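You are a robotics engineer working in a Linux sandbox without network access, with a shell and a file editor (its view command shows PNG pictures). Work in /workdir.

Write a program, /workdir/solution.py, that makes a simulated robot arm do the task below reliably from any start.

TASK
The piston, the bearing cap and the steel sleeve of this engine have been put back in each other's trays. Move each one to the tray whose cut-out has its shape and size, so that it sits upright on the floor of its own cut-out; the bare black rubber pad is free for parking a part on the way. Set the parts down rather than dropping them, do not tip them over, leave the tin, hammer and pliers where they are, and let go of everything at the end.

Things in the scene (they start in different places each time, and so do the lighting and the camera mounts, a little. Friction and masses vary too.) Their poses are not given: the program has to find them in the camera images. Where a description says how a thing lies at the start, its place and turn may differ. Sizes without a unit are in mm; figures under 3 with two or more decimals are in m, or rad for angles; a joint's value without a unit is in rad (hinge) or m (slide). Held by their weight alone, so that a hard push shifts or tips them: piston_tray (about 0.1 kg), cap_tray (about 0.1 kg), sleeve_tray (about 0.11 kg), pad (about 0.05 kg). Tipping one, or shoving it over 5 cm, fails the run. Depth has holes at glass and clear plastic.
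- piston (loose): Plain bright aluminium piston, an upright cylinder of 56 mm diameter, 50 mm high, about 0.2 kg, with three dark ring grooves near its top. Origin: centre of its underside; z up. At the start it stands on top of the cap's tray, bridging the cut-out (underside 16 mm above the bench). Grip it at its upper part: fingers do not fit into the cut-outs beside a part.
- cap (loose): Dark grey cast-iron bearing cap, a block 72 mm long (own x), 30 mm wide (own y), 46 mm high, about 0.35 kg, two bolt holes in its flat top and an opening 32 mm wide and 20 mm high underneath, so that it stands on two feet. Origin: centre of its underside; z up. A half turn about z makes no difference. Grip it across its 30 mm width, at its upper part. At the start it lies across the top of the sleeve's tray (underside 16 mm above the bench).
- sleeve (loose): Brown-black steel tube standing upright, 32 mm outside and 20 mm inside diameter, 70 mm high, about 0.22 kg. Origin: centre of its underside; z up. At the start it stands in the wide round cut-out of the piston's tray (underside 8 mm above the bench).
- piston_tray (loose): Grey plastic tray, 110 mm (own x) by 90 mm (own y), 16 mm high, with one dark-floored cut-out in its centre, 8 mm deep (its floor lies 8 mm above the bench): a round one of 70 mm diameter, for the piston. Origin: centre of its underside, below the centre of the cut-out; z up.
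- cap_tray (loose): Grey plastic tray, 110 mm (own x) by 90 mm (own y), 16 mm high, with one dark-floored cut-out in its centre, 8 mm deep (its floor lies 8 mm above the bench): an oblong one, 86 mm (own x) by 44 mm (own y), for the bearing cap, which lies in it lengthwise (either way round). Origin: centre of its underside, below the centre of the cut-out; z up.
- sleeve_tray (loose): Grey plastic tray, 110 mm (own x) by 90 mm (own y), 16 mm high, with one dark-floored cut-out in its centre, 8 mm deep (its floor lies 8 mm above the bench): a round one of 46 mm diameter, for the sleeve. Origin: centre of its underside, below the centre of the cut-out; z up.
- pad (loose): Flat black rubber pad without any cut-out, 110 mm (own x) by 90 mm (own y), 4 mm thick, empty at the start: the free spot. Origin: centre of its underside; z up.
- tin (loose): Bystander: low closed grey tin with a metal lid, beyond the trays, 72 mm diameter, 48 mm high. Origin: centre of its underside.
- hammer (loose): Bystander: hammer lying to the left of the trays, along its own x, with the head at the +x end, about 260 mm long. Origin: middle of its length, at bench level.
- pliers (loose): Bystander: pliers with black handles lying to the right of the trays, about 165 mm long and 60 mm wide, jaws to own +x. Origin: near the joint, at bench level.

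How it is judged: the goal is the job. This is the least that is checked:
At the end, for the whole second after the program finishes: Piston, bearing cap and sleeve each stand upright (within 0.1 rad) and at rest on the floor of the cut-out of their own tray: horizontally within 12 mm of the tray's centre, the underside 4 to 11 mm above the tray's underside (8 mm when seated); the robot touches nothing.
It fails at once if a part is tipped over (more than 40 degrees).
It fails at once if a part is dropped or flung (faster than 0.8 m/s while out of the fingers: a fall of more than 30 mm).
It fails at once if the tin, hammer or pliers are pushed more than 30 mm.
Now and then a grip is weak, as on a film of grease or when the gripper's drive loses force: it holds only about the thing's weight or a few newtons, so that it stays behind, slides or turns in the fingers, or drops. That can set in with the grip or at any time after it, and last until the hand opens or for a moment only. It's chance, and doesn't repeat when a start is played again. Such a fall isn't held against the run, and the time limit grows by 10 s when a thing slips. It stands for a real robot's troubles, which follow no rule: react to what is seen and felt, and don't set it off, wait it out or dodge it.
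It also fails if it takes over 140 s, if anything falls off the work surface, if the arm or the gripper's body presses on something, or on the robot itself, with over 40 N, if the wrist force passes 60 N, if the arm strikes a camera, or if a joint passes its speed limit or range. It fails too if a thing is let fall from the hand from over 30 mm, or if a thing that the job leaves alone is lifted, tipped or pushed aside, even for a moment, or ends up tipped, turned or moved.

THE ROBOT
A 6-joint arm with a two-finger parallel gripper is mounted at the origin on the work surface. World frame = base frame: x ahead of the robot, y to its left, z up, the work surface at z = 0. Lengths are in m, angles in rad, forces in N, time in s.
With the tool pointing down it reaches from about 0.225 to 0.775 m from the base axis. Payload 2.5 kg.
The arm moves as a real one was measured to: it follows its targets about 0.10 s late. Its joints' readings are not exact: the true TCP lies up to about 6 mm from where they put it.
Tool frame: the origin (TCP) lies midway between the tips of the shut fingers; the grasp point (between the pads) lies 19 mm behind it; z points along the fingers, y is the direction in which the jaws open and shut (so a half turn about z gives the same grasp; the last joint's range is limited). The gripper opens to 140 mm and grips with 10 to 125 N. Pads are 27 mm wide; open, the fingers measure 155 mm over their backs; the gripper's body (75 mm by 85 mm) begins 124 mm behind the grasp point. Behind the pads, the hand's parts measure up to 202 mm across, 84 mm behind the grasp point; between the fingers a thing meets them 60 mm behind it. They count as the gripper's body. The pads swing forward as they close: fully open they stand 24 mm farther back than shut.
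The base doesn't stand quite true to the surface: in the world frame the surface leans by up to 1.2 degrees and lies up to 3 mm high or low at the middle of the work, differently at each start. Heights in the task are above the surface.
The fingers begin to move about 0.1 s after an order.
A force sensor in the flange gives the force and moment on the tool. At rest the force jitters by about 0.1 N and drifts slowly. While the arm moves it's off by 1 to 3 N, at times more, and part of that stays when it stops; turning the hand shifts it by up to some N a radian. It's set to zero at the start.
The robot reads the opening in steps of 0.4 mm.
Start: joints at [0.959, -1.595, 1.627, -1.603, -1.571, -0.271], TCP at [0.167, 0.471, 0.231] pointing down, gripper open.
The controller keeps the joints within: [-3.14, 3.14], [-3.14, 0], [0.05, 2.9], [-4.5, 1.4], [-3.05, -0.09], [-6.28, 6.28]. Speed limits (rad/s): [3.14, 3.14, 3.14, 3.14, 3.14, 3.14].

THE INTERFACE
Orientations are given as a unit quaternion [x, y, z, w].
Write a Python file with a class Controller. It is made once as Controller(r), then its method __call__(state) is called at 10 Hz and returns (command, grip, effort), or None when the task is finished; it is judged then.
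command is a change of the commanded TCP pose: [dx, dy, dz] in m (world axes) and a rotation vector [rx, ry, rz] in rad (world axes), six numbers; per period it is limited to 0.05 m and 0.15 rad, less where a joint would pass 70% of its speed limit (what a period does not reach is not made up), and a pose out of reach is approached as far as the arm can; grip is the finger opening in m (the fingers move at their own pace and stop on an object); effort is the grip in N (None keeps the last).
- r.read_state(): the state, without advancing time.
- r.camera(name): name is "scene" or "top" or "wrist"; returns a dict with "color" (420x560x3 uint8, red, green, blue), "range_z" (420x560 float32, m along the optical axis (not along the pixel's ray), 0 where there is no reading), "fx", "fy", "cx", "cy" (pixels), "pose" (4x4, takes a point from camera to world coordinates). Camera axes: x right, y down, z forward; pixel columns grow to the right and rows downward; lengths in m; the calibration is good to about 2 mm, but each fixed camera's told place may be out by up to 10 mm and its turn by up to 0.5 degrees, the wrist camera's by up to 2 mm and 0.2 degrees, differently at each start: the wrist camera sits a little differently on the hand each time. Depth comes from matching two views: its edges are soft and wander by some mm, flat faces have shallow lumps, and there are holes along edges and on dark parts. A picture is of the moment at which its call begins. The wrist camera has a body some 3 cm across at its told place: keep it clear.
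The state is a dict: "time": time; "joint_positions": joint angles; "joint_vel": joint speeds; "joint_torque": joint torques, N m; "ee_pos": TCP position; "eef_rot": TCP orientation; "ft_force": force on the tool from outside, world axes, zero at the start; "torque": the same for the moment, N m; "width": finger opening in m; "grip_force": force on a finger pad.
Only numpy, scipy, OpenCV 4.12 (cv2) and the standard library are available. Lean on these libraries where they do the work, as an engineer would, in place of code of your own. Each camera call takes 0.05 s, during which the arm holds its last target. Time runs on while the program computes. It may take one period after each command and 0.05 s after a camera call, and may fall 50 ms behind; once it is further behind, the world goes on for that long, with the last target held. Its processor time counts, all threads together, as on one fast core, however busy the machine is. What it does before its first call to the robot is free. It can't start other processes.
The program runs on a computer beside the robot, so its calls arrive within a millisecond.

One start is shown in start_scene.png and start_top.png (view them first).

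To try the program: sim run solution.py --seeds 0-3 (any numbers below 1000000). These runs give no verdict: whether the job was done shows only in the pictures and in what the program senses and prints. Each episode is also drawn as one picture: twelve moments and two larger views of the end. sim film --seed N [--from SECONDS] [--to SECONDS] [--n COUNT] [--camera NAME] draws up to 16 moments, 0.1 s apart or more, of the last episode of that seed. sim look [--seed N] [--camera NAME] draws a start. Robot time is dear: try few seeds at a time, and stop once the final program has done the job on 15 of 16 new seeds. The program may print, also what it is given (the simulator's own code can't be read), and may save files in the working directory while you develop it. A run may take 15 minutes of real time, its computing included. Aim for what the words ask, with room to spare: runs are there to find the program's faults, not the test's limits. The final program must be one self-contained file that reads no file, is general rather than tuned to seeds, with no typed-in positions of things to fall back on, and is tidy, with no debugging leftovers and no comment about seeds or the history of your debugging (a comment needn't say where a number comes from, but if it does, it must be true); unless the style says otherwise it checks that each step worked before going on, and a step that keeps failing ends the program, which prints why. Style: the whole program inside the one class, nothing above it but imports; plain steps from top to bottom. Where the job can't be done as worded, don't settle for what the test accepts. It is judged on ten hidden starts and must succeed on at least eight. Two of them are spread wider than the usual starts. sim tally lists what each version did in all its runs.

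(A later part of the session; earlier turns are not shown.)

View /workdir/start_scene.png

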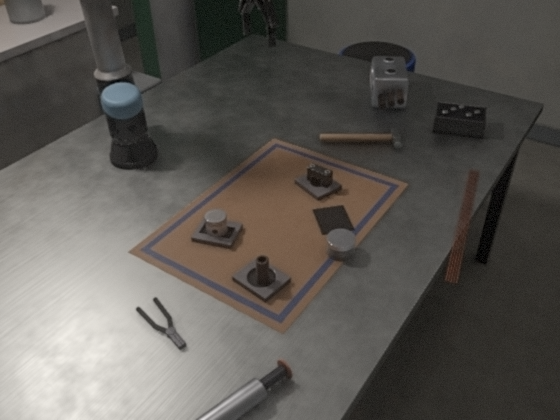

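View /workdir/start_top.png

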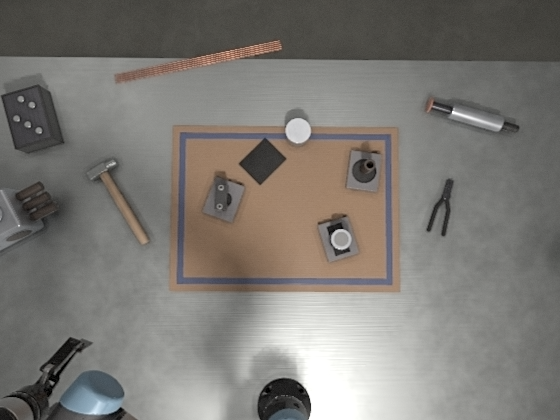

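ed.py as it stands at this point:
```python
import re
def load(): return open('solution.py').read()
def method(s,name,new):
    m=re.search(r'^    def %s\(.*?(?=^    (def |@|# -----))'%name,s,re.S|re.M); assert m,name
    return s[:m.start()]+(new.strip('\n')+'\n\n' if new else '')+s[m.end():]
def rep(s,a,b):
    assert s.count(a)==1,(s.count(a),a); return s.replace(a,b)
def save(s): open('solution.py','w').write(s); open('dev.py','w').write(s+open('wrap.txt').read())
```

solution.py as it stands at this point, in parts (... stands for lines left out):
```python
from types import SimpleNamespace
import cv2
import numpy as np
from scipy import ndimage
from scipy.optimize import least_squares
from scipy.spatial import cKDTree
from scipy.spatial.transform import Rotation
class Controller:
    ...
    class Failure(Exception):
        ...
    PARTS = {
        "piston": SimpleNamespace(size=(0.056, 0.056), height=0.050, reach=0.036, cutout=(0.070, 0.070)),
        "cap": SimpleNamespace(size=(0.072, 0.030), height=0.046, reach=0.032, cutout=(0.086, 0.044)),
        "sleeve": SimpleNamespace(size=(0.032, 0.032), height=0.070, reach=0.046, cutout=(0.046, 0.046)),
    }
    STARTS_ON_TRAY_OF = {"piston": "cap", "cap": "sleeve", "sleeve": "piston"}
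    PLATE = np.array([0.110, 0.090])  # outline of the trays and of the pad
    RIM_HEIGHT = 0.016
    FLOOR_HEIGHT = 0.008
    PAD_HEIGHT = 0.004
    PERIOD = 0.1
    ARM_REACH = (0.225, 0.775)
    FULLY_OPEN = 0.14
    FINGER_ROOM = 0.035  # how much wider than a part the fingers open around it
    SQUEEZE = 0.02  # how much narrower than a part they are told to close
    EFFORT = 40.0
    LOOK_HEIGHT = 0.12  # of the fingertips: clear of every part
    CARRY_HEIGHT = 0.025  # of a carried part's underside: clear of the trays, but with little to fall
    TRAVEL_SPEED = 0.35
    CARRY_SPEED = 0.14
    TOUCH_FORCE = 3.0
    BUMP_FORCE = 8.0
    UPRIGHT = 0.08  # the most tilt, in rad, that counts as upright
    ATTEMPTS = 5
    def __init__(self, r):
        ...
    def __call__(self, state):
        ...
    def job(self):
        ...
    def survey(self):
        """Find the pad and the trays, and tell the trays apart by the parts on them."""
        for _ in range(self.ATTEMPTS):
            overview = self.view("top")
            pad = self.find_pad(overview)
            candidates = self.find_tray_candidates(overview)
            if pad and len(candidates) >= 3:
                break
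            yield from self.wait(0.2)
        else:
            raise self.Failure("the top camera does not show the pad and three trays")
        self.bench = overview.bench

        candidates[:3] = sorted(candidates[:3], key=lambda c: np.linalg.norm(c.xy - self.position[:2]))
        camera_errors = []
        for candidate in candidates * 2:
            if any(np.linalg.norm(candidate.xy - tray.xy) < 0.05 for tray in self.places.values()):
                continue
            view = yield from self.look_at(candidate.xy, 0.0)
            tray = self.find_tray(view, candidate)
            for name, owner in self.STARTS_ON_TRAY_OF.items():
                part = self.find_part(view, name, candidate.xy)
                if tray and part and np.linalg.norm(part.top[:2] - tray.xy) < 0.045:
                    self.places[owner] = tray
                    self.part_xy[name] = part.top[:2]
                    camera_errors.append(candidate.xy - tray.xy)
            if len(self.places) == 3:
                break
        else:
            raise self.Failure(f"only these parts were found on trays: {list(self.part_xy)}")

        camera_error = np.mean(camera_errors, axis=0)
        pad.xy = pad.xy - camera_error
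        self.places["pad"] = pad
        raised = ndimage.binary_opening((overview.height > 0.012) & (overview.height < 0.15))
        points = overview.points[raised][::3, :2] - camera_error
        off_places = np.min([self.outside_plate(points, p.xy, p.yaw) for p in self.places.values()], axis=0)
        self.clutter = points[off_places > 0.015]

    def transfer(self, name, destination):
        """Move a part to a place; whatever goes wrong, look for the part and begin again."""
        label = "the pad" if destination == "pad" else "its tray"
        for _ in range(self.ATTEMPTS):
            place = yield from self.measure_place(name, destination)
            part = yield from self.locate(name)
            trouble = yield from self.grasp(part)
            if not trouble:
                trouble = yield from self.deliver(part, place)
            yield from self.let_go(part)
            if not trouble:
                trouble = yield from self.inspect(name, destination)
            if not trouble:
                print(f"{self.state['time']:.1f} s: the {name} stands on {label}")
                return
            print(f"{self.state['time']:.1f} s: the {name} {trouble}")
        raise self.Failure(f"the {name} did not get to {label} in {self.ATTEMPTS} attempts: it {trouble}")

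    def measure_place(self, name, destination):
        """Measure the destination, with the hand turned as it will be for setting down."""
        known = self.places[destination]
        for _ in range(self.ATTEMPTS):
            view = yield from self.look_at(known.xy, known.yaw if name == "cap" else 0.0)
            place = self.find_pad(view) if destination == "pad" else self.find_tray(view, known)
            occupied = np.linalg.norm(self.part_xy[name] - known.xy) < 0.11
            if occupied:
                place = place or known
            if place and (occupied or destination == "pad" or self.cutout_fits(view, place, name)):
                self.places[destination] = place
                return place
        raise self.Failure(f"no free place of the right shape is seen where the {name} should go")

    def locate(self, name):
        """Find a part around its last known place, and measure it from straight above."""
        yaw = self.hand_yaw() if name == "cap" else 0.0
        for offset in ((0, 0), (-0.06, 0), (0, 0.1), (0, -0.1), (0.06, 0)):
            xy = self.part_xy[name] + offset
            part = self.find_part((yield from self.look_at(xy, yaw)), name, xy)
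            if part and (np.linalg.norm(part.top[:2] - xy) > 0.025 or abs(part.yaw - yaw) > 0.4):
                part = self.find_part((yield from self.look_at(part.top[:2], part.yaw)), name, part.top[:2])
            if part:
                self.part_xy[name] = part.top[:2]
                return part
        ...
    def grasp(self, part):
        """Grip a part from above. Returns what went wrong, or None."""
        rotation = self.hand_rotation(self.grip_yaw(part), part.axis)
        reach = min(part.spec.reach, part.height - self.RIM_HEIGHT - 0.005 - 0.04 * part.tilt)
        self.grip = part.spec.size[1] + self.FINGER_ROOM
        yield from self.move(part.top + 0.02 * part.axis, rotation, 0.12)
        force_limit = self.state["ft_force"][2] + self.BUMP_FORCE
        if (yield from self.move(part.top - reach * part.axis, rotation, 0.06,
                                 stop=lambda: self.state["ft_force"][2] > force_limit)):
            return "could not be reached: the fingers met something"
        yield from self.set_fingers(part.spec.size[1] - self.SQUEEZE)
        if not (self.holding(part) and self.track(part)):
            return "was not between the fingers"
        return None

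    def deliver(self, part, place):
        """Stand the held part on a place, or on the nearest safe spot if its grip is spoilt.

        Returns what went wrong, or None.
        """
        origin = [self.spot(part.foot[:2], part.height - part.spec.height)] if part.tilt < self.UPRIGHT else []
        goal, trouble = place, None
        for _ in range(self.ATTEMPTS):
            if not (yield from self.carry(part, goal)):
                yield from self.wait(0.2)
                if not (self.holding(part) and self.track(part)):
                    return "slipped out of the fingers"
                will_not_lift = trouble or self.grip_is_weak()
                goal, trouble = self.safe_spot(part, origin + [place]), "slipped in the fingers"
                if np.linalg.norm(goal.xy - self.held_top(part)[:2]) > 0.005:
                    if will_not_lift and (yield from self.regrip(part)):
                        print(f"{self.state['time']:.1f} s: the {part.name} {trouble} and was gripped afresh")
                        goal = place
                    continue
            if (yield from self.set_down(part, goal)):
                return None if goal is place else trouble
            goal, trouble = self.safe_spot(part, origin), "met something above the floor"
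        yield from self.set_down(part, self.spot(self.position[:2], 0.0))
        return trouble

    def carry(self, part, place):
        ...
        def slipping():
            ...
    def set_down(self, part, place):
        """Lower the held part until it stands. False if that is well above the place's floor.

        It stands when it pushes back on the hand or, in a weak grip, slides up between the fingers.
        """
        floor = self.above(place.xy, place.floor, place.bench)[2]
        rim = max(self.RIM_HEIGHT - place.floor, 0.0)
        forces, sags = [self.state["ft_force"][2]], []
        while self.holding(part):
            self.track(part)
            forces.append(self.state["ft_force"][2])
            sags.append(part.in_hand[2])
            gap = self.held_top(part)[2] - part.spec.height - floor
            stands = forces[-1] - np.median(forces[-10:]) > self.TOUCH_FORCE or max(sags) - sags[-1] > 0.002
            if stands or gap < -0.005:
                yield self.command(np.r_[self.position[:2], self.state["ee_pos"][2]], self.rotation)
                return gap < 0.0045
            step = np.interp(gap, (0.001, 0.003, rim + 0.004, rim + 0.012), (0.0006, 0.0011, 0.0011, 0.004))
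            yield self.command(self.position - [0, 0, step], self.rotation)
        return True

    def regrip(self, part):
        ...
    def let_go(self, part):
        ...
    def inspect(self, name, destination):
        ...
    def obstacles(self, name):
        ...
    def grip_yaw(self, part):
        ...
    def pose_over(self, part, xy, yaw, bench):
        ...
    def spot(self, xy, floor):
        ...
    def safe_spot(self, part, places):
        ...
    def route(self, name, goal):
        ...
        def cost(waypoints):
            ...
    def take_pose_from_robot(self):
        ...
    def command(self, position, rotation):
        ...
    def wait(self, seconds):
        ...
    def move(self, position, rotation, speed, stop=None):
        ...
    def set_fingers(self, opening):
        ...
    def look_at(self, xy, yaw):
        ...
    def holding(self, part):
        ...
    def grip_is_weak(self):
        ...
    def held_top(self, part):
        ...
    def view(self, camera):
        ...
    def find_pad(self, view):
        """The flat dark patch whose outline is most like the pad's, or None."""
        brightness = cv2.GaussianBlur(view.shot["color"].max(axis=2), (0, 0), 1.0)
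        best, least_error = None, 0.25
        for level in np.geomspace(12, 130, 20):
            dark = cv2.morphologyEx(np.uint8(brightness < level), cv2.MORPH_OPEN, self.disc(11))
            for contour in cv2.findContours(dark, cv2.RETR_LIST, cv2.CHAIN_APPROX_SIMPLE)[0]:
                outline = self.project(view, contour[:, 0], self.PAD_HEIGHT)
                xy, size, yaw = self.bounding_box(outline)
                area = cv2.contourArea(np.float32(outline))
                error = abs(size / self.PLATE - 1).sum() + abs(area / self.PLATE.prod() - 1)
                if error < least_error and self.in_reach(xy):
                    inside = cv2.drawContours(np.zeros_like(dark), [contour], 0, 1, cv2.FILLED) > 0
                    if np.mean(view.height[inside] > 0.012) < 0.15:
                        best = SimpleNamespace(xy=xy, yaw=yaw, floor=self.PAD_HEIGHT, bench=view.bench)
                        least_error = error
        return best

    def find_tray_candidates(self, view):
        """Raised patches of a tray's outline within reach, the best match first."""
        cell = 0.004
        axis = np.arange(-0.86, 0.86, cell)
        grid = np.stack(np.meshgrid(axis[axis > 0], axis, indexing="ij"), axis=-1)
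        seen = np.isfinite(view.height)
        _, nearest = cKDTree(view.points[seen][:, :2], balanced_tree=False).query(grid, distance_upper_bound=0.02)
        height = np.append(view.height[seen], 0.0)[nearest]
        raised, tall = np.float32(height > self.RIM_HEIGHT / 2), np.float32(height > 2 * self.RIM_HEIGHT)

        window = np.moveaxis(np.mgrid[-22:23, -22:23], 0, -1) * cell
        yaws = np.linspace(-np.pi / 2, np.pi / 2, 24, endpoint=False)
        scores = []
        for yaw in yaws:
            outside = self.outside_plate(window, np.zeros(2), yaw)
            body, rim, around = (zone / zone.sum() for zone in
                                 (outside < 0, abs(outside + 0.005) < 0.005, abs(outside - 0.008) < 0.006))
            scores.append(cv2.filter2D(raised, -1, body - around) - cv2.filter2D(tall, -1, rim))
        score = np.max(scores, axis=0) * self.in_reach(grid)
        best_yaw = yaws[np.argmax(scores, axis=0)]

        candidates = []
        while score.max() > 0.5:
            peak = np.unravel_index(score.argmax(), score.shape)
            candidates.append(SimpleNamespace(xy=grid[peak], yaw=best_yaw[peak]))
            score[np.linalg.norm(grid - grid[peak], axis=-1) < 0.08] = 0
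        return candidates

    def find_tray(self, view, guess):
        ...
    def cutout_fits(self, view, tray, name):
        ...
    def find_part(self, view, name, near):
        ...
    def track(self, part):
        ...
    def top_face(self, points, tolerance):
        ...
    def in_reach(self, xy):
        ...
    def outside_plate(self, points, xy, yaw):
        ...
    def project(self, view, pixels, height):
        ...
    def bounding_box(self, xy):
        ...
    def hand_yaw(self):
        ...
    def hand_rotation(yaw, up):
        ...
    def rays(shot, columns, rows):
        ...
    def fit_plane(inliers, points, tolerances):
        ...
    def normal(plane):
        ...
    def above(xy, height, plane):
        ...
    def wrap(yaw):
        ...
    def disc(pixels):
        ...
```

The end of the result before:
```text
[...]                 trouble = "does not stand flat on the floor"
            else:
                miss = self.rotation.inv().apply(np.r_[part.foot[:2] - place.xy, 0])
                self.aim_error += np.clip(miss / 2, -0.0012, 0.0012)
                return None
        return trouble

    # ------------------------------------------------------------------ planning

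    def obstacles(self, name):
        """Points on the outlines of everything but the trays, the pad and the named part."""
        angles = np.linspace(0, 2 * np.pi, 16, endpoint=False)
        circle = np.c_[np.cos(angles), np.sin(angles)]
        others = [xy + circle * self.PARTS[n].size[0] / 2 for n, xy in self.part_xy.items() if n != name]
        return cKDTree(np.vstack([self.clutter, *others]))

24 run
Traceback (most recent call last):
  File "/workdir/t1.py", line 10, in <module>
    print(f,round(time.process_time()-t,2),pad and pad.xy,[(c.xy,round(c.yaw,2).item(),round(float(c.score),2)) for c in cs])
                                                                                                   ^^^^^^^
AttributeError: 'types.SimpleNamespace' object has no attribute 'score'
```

```bash
cd /workdir; cat > t4.py <<'E'
from solution import *
import pickle,glob
class R:
    def camera(s,n): return s.c
r=R();C=Controller(r);T=[]
for f in sorted(glob.glob('d/s*.pkl')):
    r.c=c=pickle.load(open(f,'rb'))['top'];v=C.view('top');pad=C.find_pad(v);cs=C.find_tray_candidates(v)
    im=c['color'][...,::-1].copy()
    for i,p in enumerate([pad]+cs):
        if not p: continue
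        q=np.linalg.solve(c['pose'],np.r_[C.above(p.xy,.01,v.bench),1]);cv2.circle(im,(int(q[0]/q[2]*c['fx']+c['cx']),int(q[1]/q[2]*c['fy']+c['cy'])),28,(0,0,255) if i==0 else (0,255,0) if i<4 else (255,0,0),1)
    print(bool(pad),len(cs),[round(float(np.linalg.norm(p.xy)),2) for p in cs[:3]+[pad] if p],end=' | ')
    T.append(im[90:320,120:440])
cv2.imwrite('o.png',np.vstack([np.hstack(T[i:i+6]) for i in range(0,len(T)-5,6)]))
E
python3 t4.py
```

View /workdir/o.png

```text
True 3 [0.55, 0.54, 0.66, 0.71] | True 3 [0.43, 0.59, 0.57, 0.68] | True 4 [0.49, 0.71, 0.68, 0.52] | True 3 [0.52, 0.67, 0.65, 0.45] | True 3 [0.55, 0.59, 0.72, 0.67] | True 3 [0.57, 0.63, 0.43, 0.61] | True 4 [0.58, 0.43, 0.58, 0.44] | True 4 [0.46, 0.54, 0.62, 0.71] | True 3 [0.63, 0.68, 0.46, 0.52] | True 3 [0.61, 0.59, 0.66, 0.5] | True 3 [0.62, 0.68, 0.43, 0.52] | True 3 [0.46, 0.43, 0.65, 0.64] | True 3 [0.44, 0.52, 0.7, 0.57] | True 3 [0.63, 0.46, 0.44, 0.64] | True 3 [0.6, 0.53, 0.7, 0.48] | True 3 [0.43, 0.67, 0.45, 0.68] | True 3 [0.45, 0.65, 0.71, 0.5] | True 3 [0.47, 0.49, 0.63, 0.65] | True 4 [0.59, 0.67, 0.67, 0.42] | True 4 [0.49, 0.7, 0.61, 0.54] | True 3 [0.43, 0.57, 0.59, 0.59] | True 4 [0.63, 0.66, 0.45, 0.52] | True 3 [0.62, 0.51, 0.46, 0.66] |
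```

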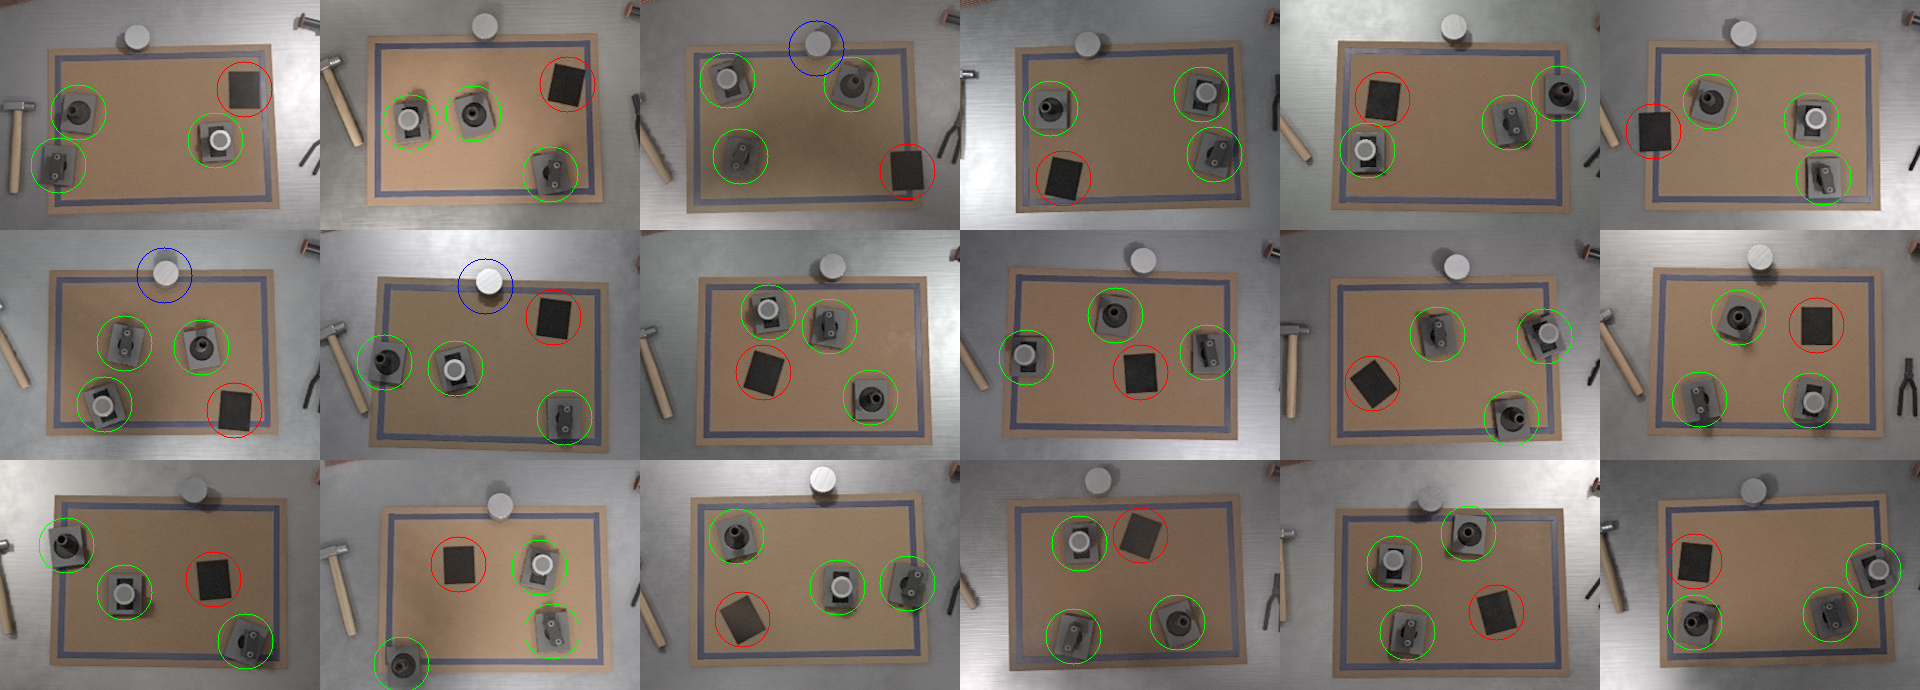

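```bash
cd /workdir; python3 - <<'E'
from ed import *
s=load()
s=rep(s,"pad = self.find_pad(overview)","pad = self.find_pad(overview) or self.find_pad(self.view(\"scene\"))")
s=rep(s,"the top camera does not show the pad and three trays","the fixed cameras do not show the pad and three trays")
s=rep(s,"np.geomspace(12, 130, 20)","np.geomspace(12, 170, 30)")
s=rep(s,"if error < least_error and self.in_reach(xy):","if error < least_error and self.in_reach(xy, slack=0.03):")
s=rep(s,"* self.in_reach(grid)\n        best_yaw","* self.in_reach(grid, slack=0.03)\n        best_yaw")
s=method(s,'in_reach','''
    def in_reach(self, xy, slack=0.0):
        radius = np.linalg.norm(xy, axis=-1)
        return (radius > self.ARM_REACH[0] - slack) & (radius < self.ARM_REACH[1] + slack)
''')
s=method(s,'measure_place','''
    def measure_place(self, name, destination):
        """Measure the destination, with the hand turned as it will be for setting down."""
        known = self.places[destination]
        part_is_there = np.linalg.norm(self.part_xy[name] - known.xy) < 0.11
        for _ in range(self.ATTEMPTS):
            view = yield from self.look_at(known.xy, known.yaw if name == "cap" else 0.0)
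            if destination == "pad":
                # The pad is roomy: if glare hides its outline, the survey's measure will do.
                place = self.find_pad(view) or self.spot(known.xy, self.PAD_HEIGHT)
            elif part_is_there:
                place = self.find_tray(view, known) or known
            else:
                place = self.find_tray(view, known)
                if not (place and self.cutout_fits(view, place, name)):
                    continue
            self.places[destination] = place
            return place
        raise self.Failure(f"no empty cut-out of the right shape is seen where the {name} should go")
''')
s=rep(s,'''                    return "slipped out of the fingers"''','''                    trouble = "slipped out of the fingers"
                    break''')
s=rep(s,"        reach = min(","        # The fingertips stay above the trays' rims, also when the hand leans with the part.\n        reach = min(")
s=rep(s,"            step = np.interp(gap","            # Quick down to the height of a rim, slow from there, slowest at the floor.\n            step = np.interp(gap")
save(s)
E
python3 - <<'E'
from solution import *
import pickle,glob
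class R:
    def camera(s,n): return s.d[n]
r=R();C=Controller(r)
for f in sorted(glob.glob('d/s*.pkl')):
    r.d=pickle.load(open(f,'rb'));a=C.find_pad(C.view('top'));b=C.find_pad(C.view('scene'))
    print(b and round(np.linalg.norm(a.xy-b.xy)*1e3),end=' ')
E
cat dev.py inj.txt > inj.py; sim run inj.py --seeds 114-115
```

```text
18 32 22 7 29 15 7 2 25 25 6 23 20 18 23 9 16 16 18 7 15 18 10 seed 114: ran (78.36 s, 0.61 s of it while the program computed)
  peaks (forces smoothed over 0.04 s; joint_speed as a share of its limit): {'wrist_N': 10.8, 'joint_speed': 0.31}
  printed:
        inject piston at 14.4 (+3.7 of 4.0)
        15.4 set_down piston True floor 4 gap -1.0
        inspect piston pad None off [-0.4 -0.7] h 3.4 tilt 0.001 dyaw 0.000 trayshift 
    17.6 s: the piston stands on the pad
        inject cap at 27.8 (+4.8 of 5.2)
        28.2 SLIP cap [  0.7   0.4 -31.8] [-0.01 -0.    0.  ] 0.029484000000000003 15.258914530277252
        30.9 set_down cap True floor 8 gap -0.7
        inspect cap cap None off [-1.4 -0.7] h 7.2 tilt 0.007 dyaw -0.022 trayshift [0.1 0. ]
    33.1 s: the cap stands on its tray
        inject sleeve at 40.8 (+1.2 of 7.4)
        51.6 set_down sleeve True floor 8 gap -1.4
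        inspect sleeve sleeve None off [2.3 0.7] h 6.4 tilt 0.010 dyaw 0.000 trayshift [ 0.1 -0.1]
    53.9 s: the sleeve stands on its tray
        inject piston at 66.2 (+5.8 of 5.8)
        66.7 SLIP piston [  0.4   0.3 -31.9] [ 0. -0.  0.] 0.055566000000000004 0.46969434013590217
        67.3 set_down piston False floor 0 gap 10.6
        72.0 set_down piston True floor 8 gap -0.5
        inspect piston piston None off [-0.8  0.4] h 7.6 tilt 0.003 dyaw 0.000 trayshift [ 0.5 -2.5]
    74.2 s: the piston stands on its tray
        inspect cap cap None off [-1.4 -0.5] h 7.1 tilt 0.010 dyaw -0.020 trayshift [ 0.2 -0.1]
        inspect sleeve sleeve None off [2.5 0.3] h 6.3 tilt 0.015 dyaw 0.000 trayshift [0.1 0.2]
    Done: each part was seen seated in its own tray.
    log 5864006169
seed 115: ran (92.66 s, 0.46 s of it while the program computed)
  peaks (forces smoothed over 0.04 s; joint_speed as a share of its limit): {'wrist_N': 8.36, 'joint_speed': 0.32}
  printed:
        inject piston at 14.8 (+4.0 of 4.3)
        15.9 set_down piston True floor 4 gap -0.0
        inspect piston pad None off [-2.3  0.1] h 3.7 tilt 0.002 dyaw 0.000 trayshift 
    18.0 s: the piston stands on the pad
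        inject cap at 25.1 (+2.1 of 3.4)
        23.3 SLIP cap [ -0.7  -0.1 -32.3] [-0.01 -0.    0.  ] 0.029484000000000003 11.217539012432098
        24.4 set_down cap True floor 16 gap 0.1
    26.0 s: the cap slipped in the fingers
        36.3 set_down cap True floor 8 gap 0.1
        inspect cap cap None off [0.6 0.1] h 7.5 tilt 0.008 dyaw -0.010 trayshift [-0.7 -0.2]
    38.6 s: the cap stands on its tray
        inject sleeve at 49.4 (+5.1 of 6.6)
        44.6 SLIP sleeve [  0.   -0.2 -46.5] [-0.02  0.    0.  ] 0.030618000000000003 6.215930618491257
        45.7 set_down sleeve True floor 7 gap 0.3
    47.4 s: the sleeve slipped in the fingers
        63.7 set_down sleeve True floor 8 gap -0.7
        inspect sleeve sleeve None off [-0.3  0.2] h 6.9 tilt 0.008 dyaw 0.000 trayshift [-0.1  0. ]
    65.9 s: the sleeve stands on its tray
        inject piston at 74.1 (+2.3 of 3.8)
        74.5 SLIP piston [ -0.8  -0.3 -33. ] [-0.  0.  0.] 0.055566000000000004 0.0
        75.7 set_down piston True floor 0 gap 0.2
    77.2 s: the piston slipped in the fingers
        86.5 set_down piston True floor 8 gap 0.1
        inspect piston piston None off [-0.6 -0.7] h 7.7 tilt 0.002 dyaw 0.000 trayshift [0.2 0.2]
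    88.8 s: the piston stands on its tray
        inspect cap cap None off [0.2 0.2] h 7.5 tilt 0.001 dyaw -0.008 trayshift [-0.3  0. ]
        inspect sleeve sleeve None off [-0.6  0.1] h 6.8 tilt 0.012 dyaw 0.000 trayshift [ 0.1 -0. ]
    Done: each part was seen seated in its own tray.
    log 5864044317
seed 114 drawn, picture: /workdir/pics/film_56_114.png
seed 115 drawn, picture: /workdir/pics/film_56_115.png
2 run
```

```bash
cd /workdir; awk 'length>120' solution.py; grep -n -i "seed\|debug\|touch_gap\|cut_size\|pitch" solution.py; sed -n 1,62p solution.py; md5sum solution.py; sim run solution.py --seeds 2000-2007
```

```text
from types import SimpleNamespace

import cv2
import numpy as np
from scipy import ndimage
from scipy.optimize import least_squares
from scipy.spatial import cKDTree
from scipy.spatial.transform import Rotation


class Controller:
    """Puts the piston, the bearing cap and the sleeve back into their own trays.

    The top camera finds the trays and the pad roughly; the wrist camera measures everything
    from close by. The job is a generator (see job) that yields one command per period.
    Lengths are in m, and a "height" is measured from the bench.
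    """

    class Failure(Exception):
        """A step keeps failing; the message says which."""

    # size and cutout are (length, width); reach is how far the fingertips go below the top.
    PARTS = {
        "piston": SimpleNamespace(size=(0.056, 0.056), height=0.050, reach=0.036, cutout=(0.070, 0.070)),
        "cap": SimpleNamespace(size=(0.072, 0.030), height=0.046, reach=0.032, cutout=(0.086, 0.044)),
        "sleeve": SimpleNamespace(size=(0.032, 0.032), height=0.070, reach=0.046, cutout=(0.046, 0.046)),
    }
    STARTS_ON_TRAY_OF = {"piston": "cap", "cap": "sleeve", "sleeve": "piston"}
    PLATE = np.array([0.110, 0.090])  # outline of the trays and of the pad
    RIM_HEIGHT = 0.016
    FLOOR_HEIGHT = 0.008
    PAD_HEIGHT = 0.004

    PERIOD = 0.1
    ARM_REACH = (0.225, 0.775)
    FULLY_OPEN = 0.14
    FINGER_ROOM = 0.035  # how much wider than a part the fingers open around it
    SQUEEZE = 0.02  # how much narrower than a part they are told to close
    EFFORT = 40.0
    LOOK_HEIGHT = 0.12  # of the fingertips: clear of every part
    CARRY_HEIGHT = 0.025  # of a carried part's underside: clear of the trays, but with little to fall
    TRAVEL_SPEED = 0.35
    CARRY_SPEED = 0.14
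    TOUCH_FORCE = 3.0
    BUMP_FORCE = 8.0
    UPRIGHT = 0.08  # the most tilt, in rad, that counts as upright
    ATTEMPTS = 5

    def __init__(self, r):
        self.robot = r
        self.state = None
        self.position = None  # commanded TCP position
        self.rotation = None  # commanded TCP orientation
        self.grip = self.FULLY_OPEN
        self.bench = None  # (a, b, c) of the plane z = a x + b y + c, as last measured
        self.mount = None  # the wrist camera's pose in the tool frame
        self.aim_error = np.zeros(3)  # how far off the parts are seen to land, in the tool frame
        self.places = {}  # the pad, and each tray under the name of the part it is made for
        self.part_xy = {}  # where each part was last known to be
        self.clutter = None  # xy points of the things that are to be left alone
        self.steps = self.job()

a8e11d871a61436546d832d79e2144f9  solution.py
seed 2000: ran (90.03 s, 0.42 s of it while the program computed)
  peaks (forces smoothed over 0.04 s; joint_speed as a share of its limit): {'wrist_N': 12.71, 'joint_speed': 0.3}
  printed:
    14.2 s: the piston slipped in the fingers
    33.0 s: the piston stands on the pad
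    50.2 s: the cap stands on its tray
    68.0 s: the sleeve stands on its tray
    85.7 s: the piston stands on its tray
    Done: each part was seen seated in its own tray.
seed 2001: ran (66.28 s, 0.43 s of it while the program computed)
  peaks (forces smoothed over 0.04 s; joint_speed as a share of its limit): {'wrist_N': 12.98, 'joint_speed': 0.29}
  printed:
    21.8 s: the piston stands on the pad
    35.1 s: the cap stands on its tray
    48.8 s: the sleeve stands on its tray
    62.5 s: the piston stands on its tray
    Done: each part was seen seated in its own tray.
seed 2002: ran (76.68 s, 0.43 s of it while the program computed)
  peaks (forces smoothed over 0.04 s; joint_speed as a share of its limit): {'wrist_N': 8.5, 'joint_speed': 0.33}
  printed:
    19.1 s: the piston stands on the pad
    27.6 s: the cap slipped in the fingers
    43.1 s: the cap stands on its tray
    57.3 s: the sleeve stands on its tray
    72.6 s: the piston stands on its tray
    Done: each part was seen seated in its own tray.
seed 2003: ran (68.1 s, 0.45 s of it while the program computed)
  peaks (forces smoothed over 0.04 s; joint_speed as a share of its limit): {'wrist_N': 11.97, 'joint_speed': 0.29}
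  printed:
    24.1 s: the piston stands on the pad
    37.5 s: the cap stands on its tray
    51.0 s: the sleeve stands on its tray
    64.5 s: the piston stands on its tray
    Done: each part was seen seated in its own tray.
seed 2004: ran (73.35 s, 0.45 s of it while the program computed)
  peaks (forces smoothed over 0.04 s; joint_speed as a share of its limit): {'wrist_N': 17.62, 'joint_speed': 0.35}
  printed:
    23.8 s: the piston stands on the pad
    39.1 s: the cap stands on its tray
    54.4 s: the sleeve stands on its tray
    69.5 s: the piston stands on its tray
    Done: each part was seen seated in its own tray.
seed 2005: ran (72.27 s, 0.42 s of it while the program computed)
  peaks (forces smoothed over 0.04 s; joint_speed as a share of its limit): {'wrist_N': 9.88, 'joint_speed': 0.33}
  printed:
    22.5 s: the piston stands on the pad
    36.8 s: the cap stands on its tray
    53.1 s: the sleeve stands on its tray
    67.3 s: the piston stands on its tray
    Done: each part was seen seated in its own tray.
seed 2006: ran (69.4 s, 0.4 s of it while the program computed)
  peaks (forces smoothed over 0.04 s; joint_speed as a share of its limit): {'wrist_N': 10.84, 'joint_speed': 0.25}
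  printed:
    18.4 s: the piston stands on the pad
    34.6 s: the cap stands on its tray
    48.5 s: the sleeve stands on its tray
    64.8 s: the piston stands on its tray
    Done: each part was seen seated in its own tray.
seed 2007: ran (76.3 s, 0.4 s of it while the program computed)
  peaks (forces smoothed over 0.04 s; joint_speed as a share of its limit): {'wrist_N': 12.41, 'joint_speed': 0.29}
  printed:
    23.1 s: the piston stands on the pad
    41.1 s: the cap stands on its tray
    56.0 s: the sleeve stands on its tray
    72.0 s: the piston stands on its tray
    Done: each part was seen seated in its own tray.
seed 2000 drawn, picture: /workdir/pics/film_64_2000.png
seed 2001 drawn, picture: /workdir/pics/film_64_2001.png
seed 2002 drawn, picture: /workdir/pics/film_64_2002.png
seed 2003 drawn, picture: /workdir/pics/film_64_2003.png
seed 2004 drawn, picture: /workdir/pics/film_64_2004.png
seed 2005 drawn, picture: /workdir/pics/film_64_2005.png
seed 2006 drawn, picture: /workdir/pics/film_64_2006.png
seed 2007 drawn, picture: /workdir/pics/film_64_2007.png
8 run
```

```bash
cd /workdir; sim run solution.py --seeds 2008-2015 | grep -v drawn; python3 - <<'E'
import cv2,glob,numpy as np
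T=[]
for s in range(2000,2016):
    im=cv2.imread(glob.glob('pics/film_*_%d.png'%s)[0])[675:]
    a=np.hstack([im[80:340,200:400],im[70:330,670:1100]]);cv2.putText(a,str(s),(3,15),0,.5,(0,255,255));T.append(a)
T+=[T[0]*0]*2
cv2.imwrite('o.png',np.vstack([np.hstack(T[i:i+3]) for i in range(0,18,3)]))
E
sim tally
```

View /workdir/o.png

```text
seed 2008: ran (69.13 s, 0.43 s of it while the program computed)
  peaks (forces smoothed over 0.04 s; joint_speed as a share of its limit): {'wrist_N': 14.04, 'joint_speed': 0.31}
  printed:
    22.0 s: the piston stands on the pad
    35.9 s: the cap stands on its tray
    52.5 s: the sleeve stands on its tray
    65.5 s: the piston stands on its tray
    Done: each part was seen seated in its own tray.
seed 2009: ran (79.63 s, 0.43 s of it while the program computed)
  peaks (forces smoothed over 0.04 s; joint_speed as a share of its limit): {'wrist_N': 8.29, 'joint_speed': 0.28}
  printed:
    23.0 s: the piston stands on the pad
    38.9 s: the cap stands on its tray
    56.0 s: the sleeve stands on its tray
    75.7 s: the piston stands on its tray
    Done: each part was seen seated in its own tray.
seed 2010: ran (67.08 s, 0.42 s of it while the program computed)
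  peaks (forces smoothed over 0.04 s; joint_speed as a share of its limit): {'wrist_N': 15.17, 'joint_speed': 0.35}
  printed:
    18.0 s: the piston stands on the pad
    32.9 s: the cap stands on its tray
    47.7 s: the sleeve stands on its tray
    62.9 s: the piston stands on its tray
    Done: each part was seen seated in its own tray.
seed 2011: ran (63.59 s, 0.44 s of it while the program computed)
  peaks (forces smoothed over 0.04 s; joint_speed as a share of its limit): {'wrist_N': 14.68, 'joint_speed': 0.34}
  printed:
    18.4 s: the piston stands on the pad
    31.3 s: the cap stands on its tray
    45.9 s: the sleeve stands on its tray
    59.5 s: the piston stands on its tray
    Done: each part was seen seated in its own tray.
seed 2012: ran (70.55 s, 0.4 s of it while the program computed)
  peaks (forces smoothed over 0.04 s; joint_speed as a share of its limit): {'wrist_N': 11.05, 'joint_speed': 0.28}
  printed:
    19.6 s: the piston stands on the pad
    33.6 s: the cap stands on its tray
    52.1 s: the sleeve stands on its tray
    66.5 s: the piston stands on its tray
    Done: each part was seen seated in its own tray.
seed 2013: ran (76.39 s, 0.39 s of it while the program computed)
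  peaks (forces smoothed over 0.04 s; joint_speed as a share of its limit): {'wrist_N': 13.02, 'joint_speed': 0.38}
  printed:
    13.1 s: the piston slipped in the fingers
    26.9 s: the piston stands on the pad
    41.3 s: the cap stands on its tray
    58.3 s: the sleeve stands on its tray
    72.5 s: the piston stands on its tray
    Done: each part was seen seated in its own tray.
seed 2014: ran (83.08 s, 0.42 s of it while the program computed)
  peaks (forces smoothed over 0.04 s; joint_speed as a share of its limit): {'wrist_N': 13.99, 'joint_speed': 0.32}
  printed:
    21.4 s: the piston stands on the pad
    39.7 s: the cap stands on its tray
    60.8 s: the sleeve stands on its tray
    78.7 s: the piston stands on its tray
    Done: each part was seen seated in its own tray.
seed 2015: ran (68.52 s, 0.42 s of it while the program computed)
  peaks (forces smoothed over 0.04 s; joint_speed as a share of its limit): {'wrist_N': 11.57, 'joint_speed': 0.31}
  printed:
    21.9 s: the piston stands on the pad
    34.6 s: the cap stands on its tray
    51.3 s: the sleeve stands on its tray
    64.9 s: the piston stands on its tray
    Done: each part was seen seated in its own tray.
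8 run
version 1, cap.py: 6 runs, on seeds 0-5; peak wrist force 0 N, highest fall 0 mm, largest shift of a thing to be left alone 0 mm
version 2, cap2.py: 4 runs, on seeds 6-9; peak wrist force 1 N, highest fall 0 mm, largest shift of a thing to be left alone 0 mm
version 3, dev.py: 3 runs, on seeds 0-2; peak wrist force 17 N, highest fall 0 mm, largest shift of a thing to be left alone 0 mm
version 4, dev.py: 3 runs, on seeds 0-2; peak wrist force 17 N, highest fall 0 mm, largest shift of a thing to be left alone 0 mm
version 5, dev.py: 4 runs, on seeds 3-6; peak wrist force 17 N, highest fall 0 mm, largest shift of a thing to be left alone 0 mm
version 6, dev.py: 4 runs, on seeds 10-13; peak wrist force 10 N, highest fall 0 mm, largest shift of a thing to be left alone 0 mm
version 7, inj.py: 3 runs, on seeds 14-16; peak wrist force 19 N, highest fall 4 mm, largest shift of a thing to be left alone 0 mm
version 8, inj.py: 3 runs, on seeds 17-19; peak wrist force 34 N, highest fall 15 mm, largest shift of a thing to be left alone 0 mm
version 9, cap.py: 24 runs, on seeds 100-123; peak wrist force 0 N, highest fall 0 mm, largest shift of a thing to be left alone 0 mm
version 10, inj.py: 2 runs, on seeds 114-115; peak wrist force 11 N, highest fall 15 mm, largest shift of a thing to be left alone 0 mm
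version 11, solution.py as it stands: 16 runs, on seeds 2000-2015; peak wrist force 18 N, highest fall 0 mm, largest shift of a thing to be left alone 0 mm
```

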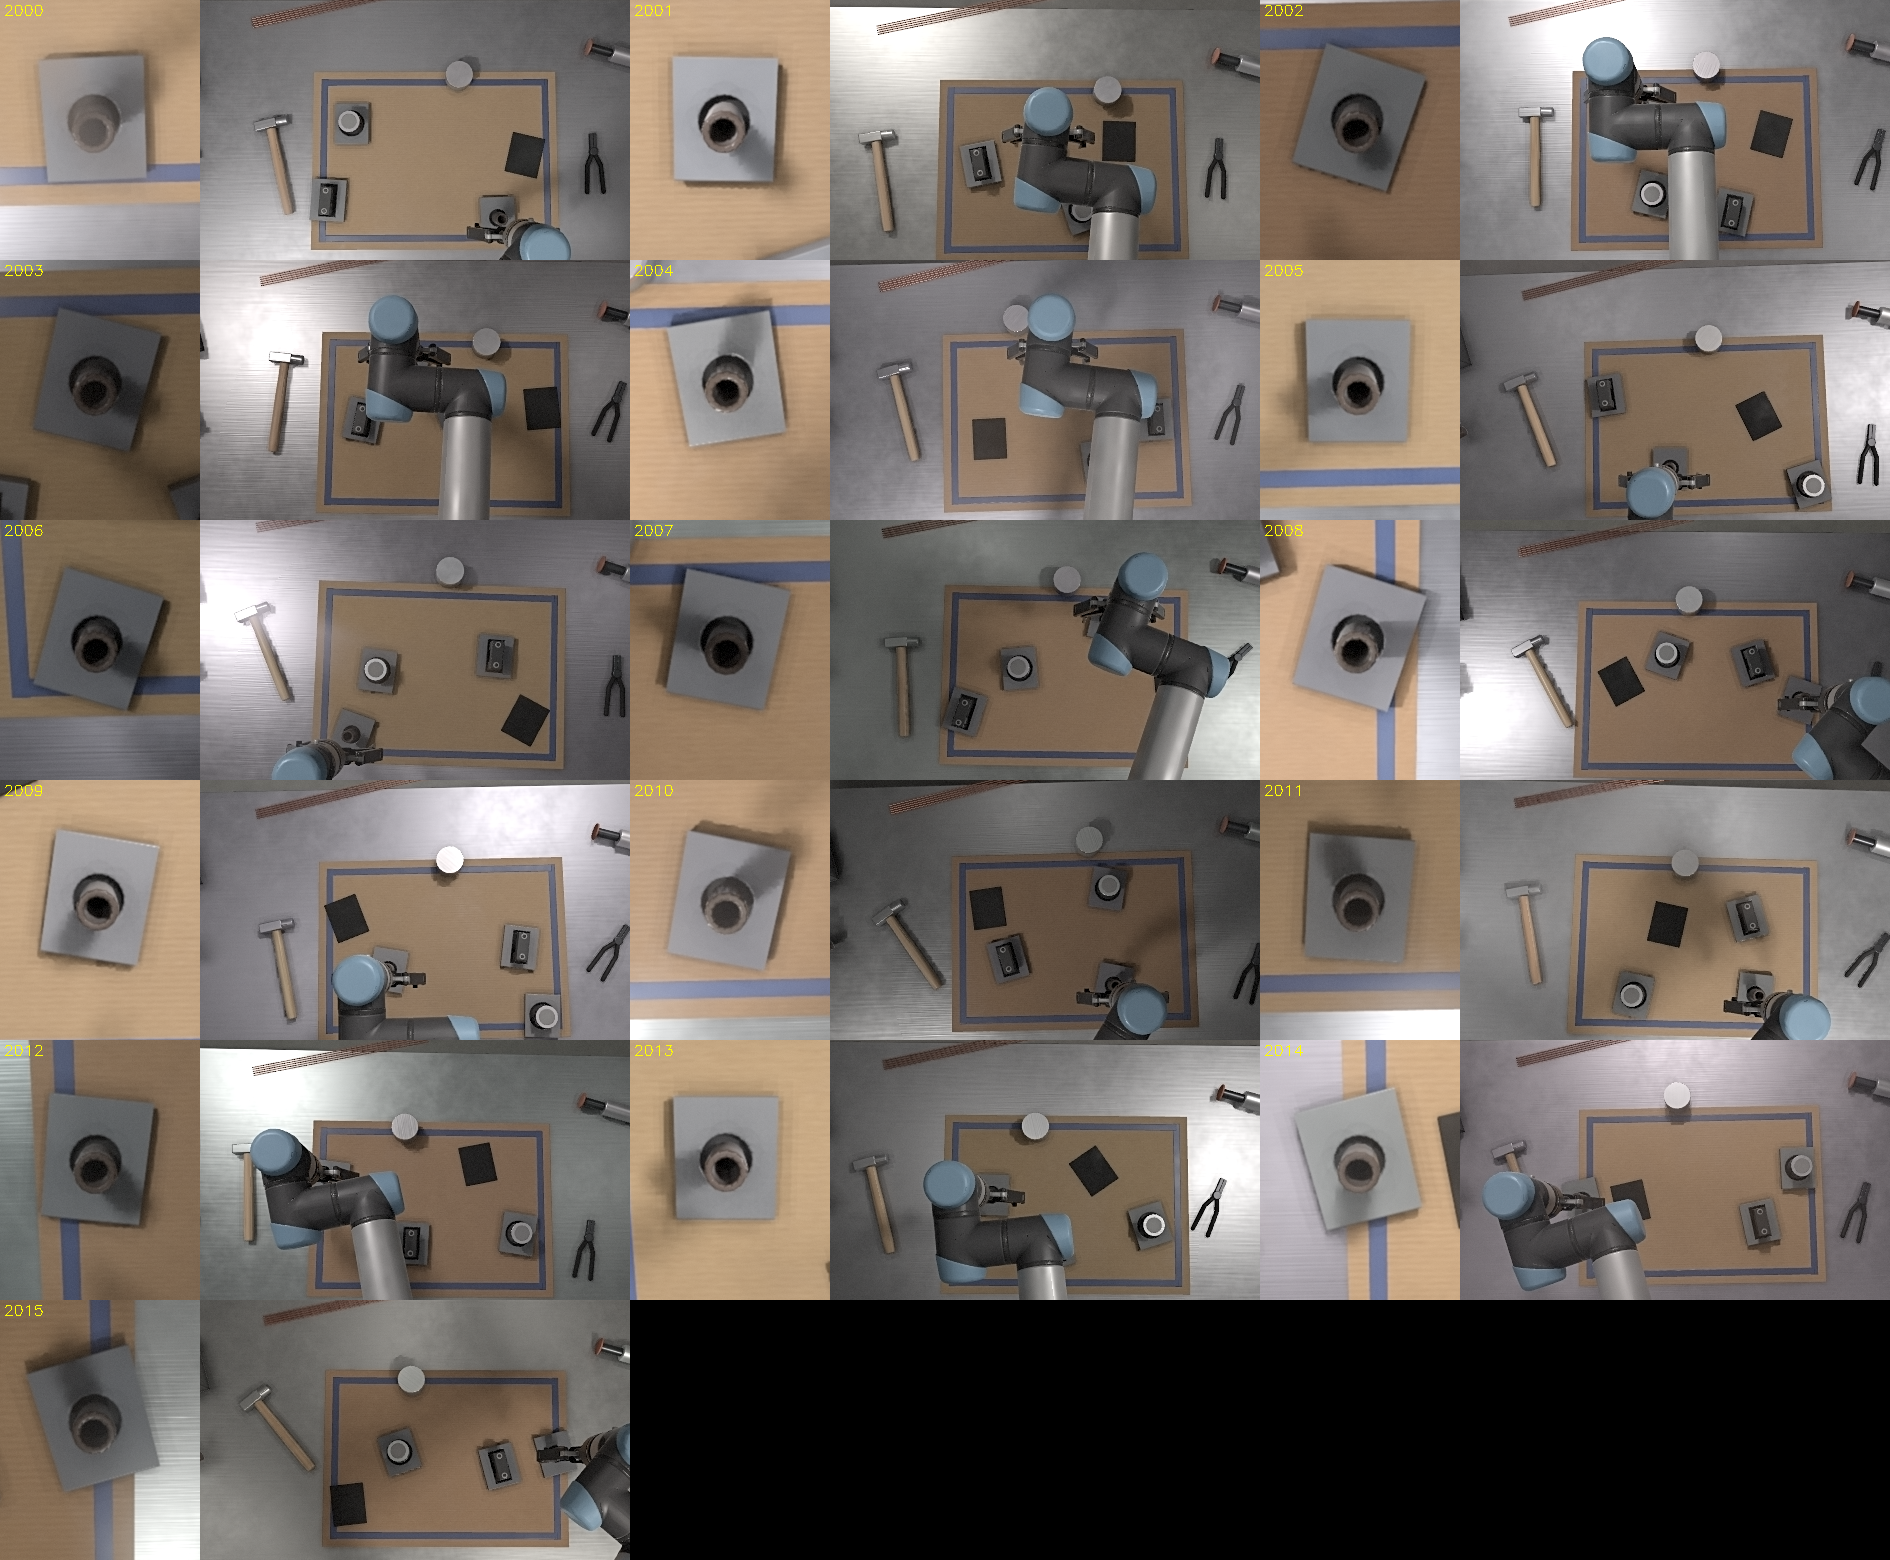

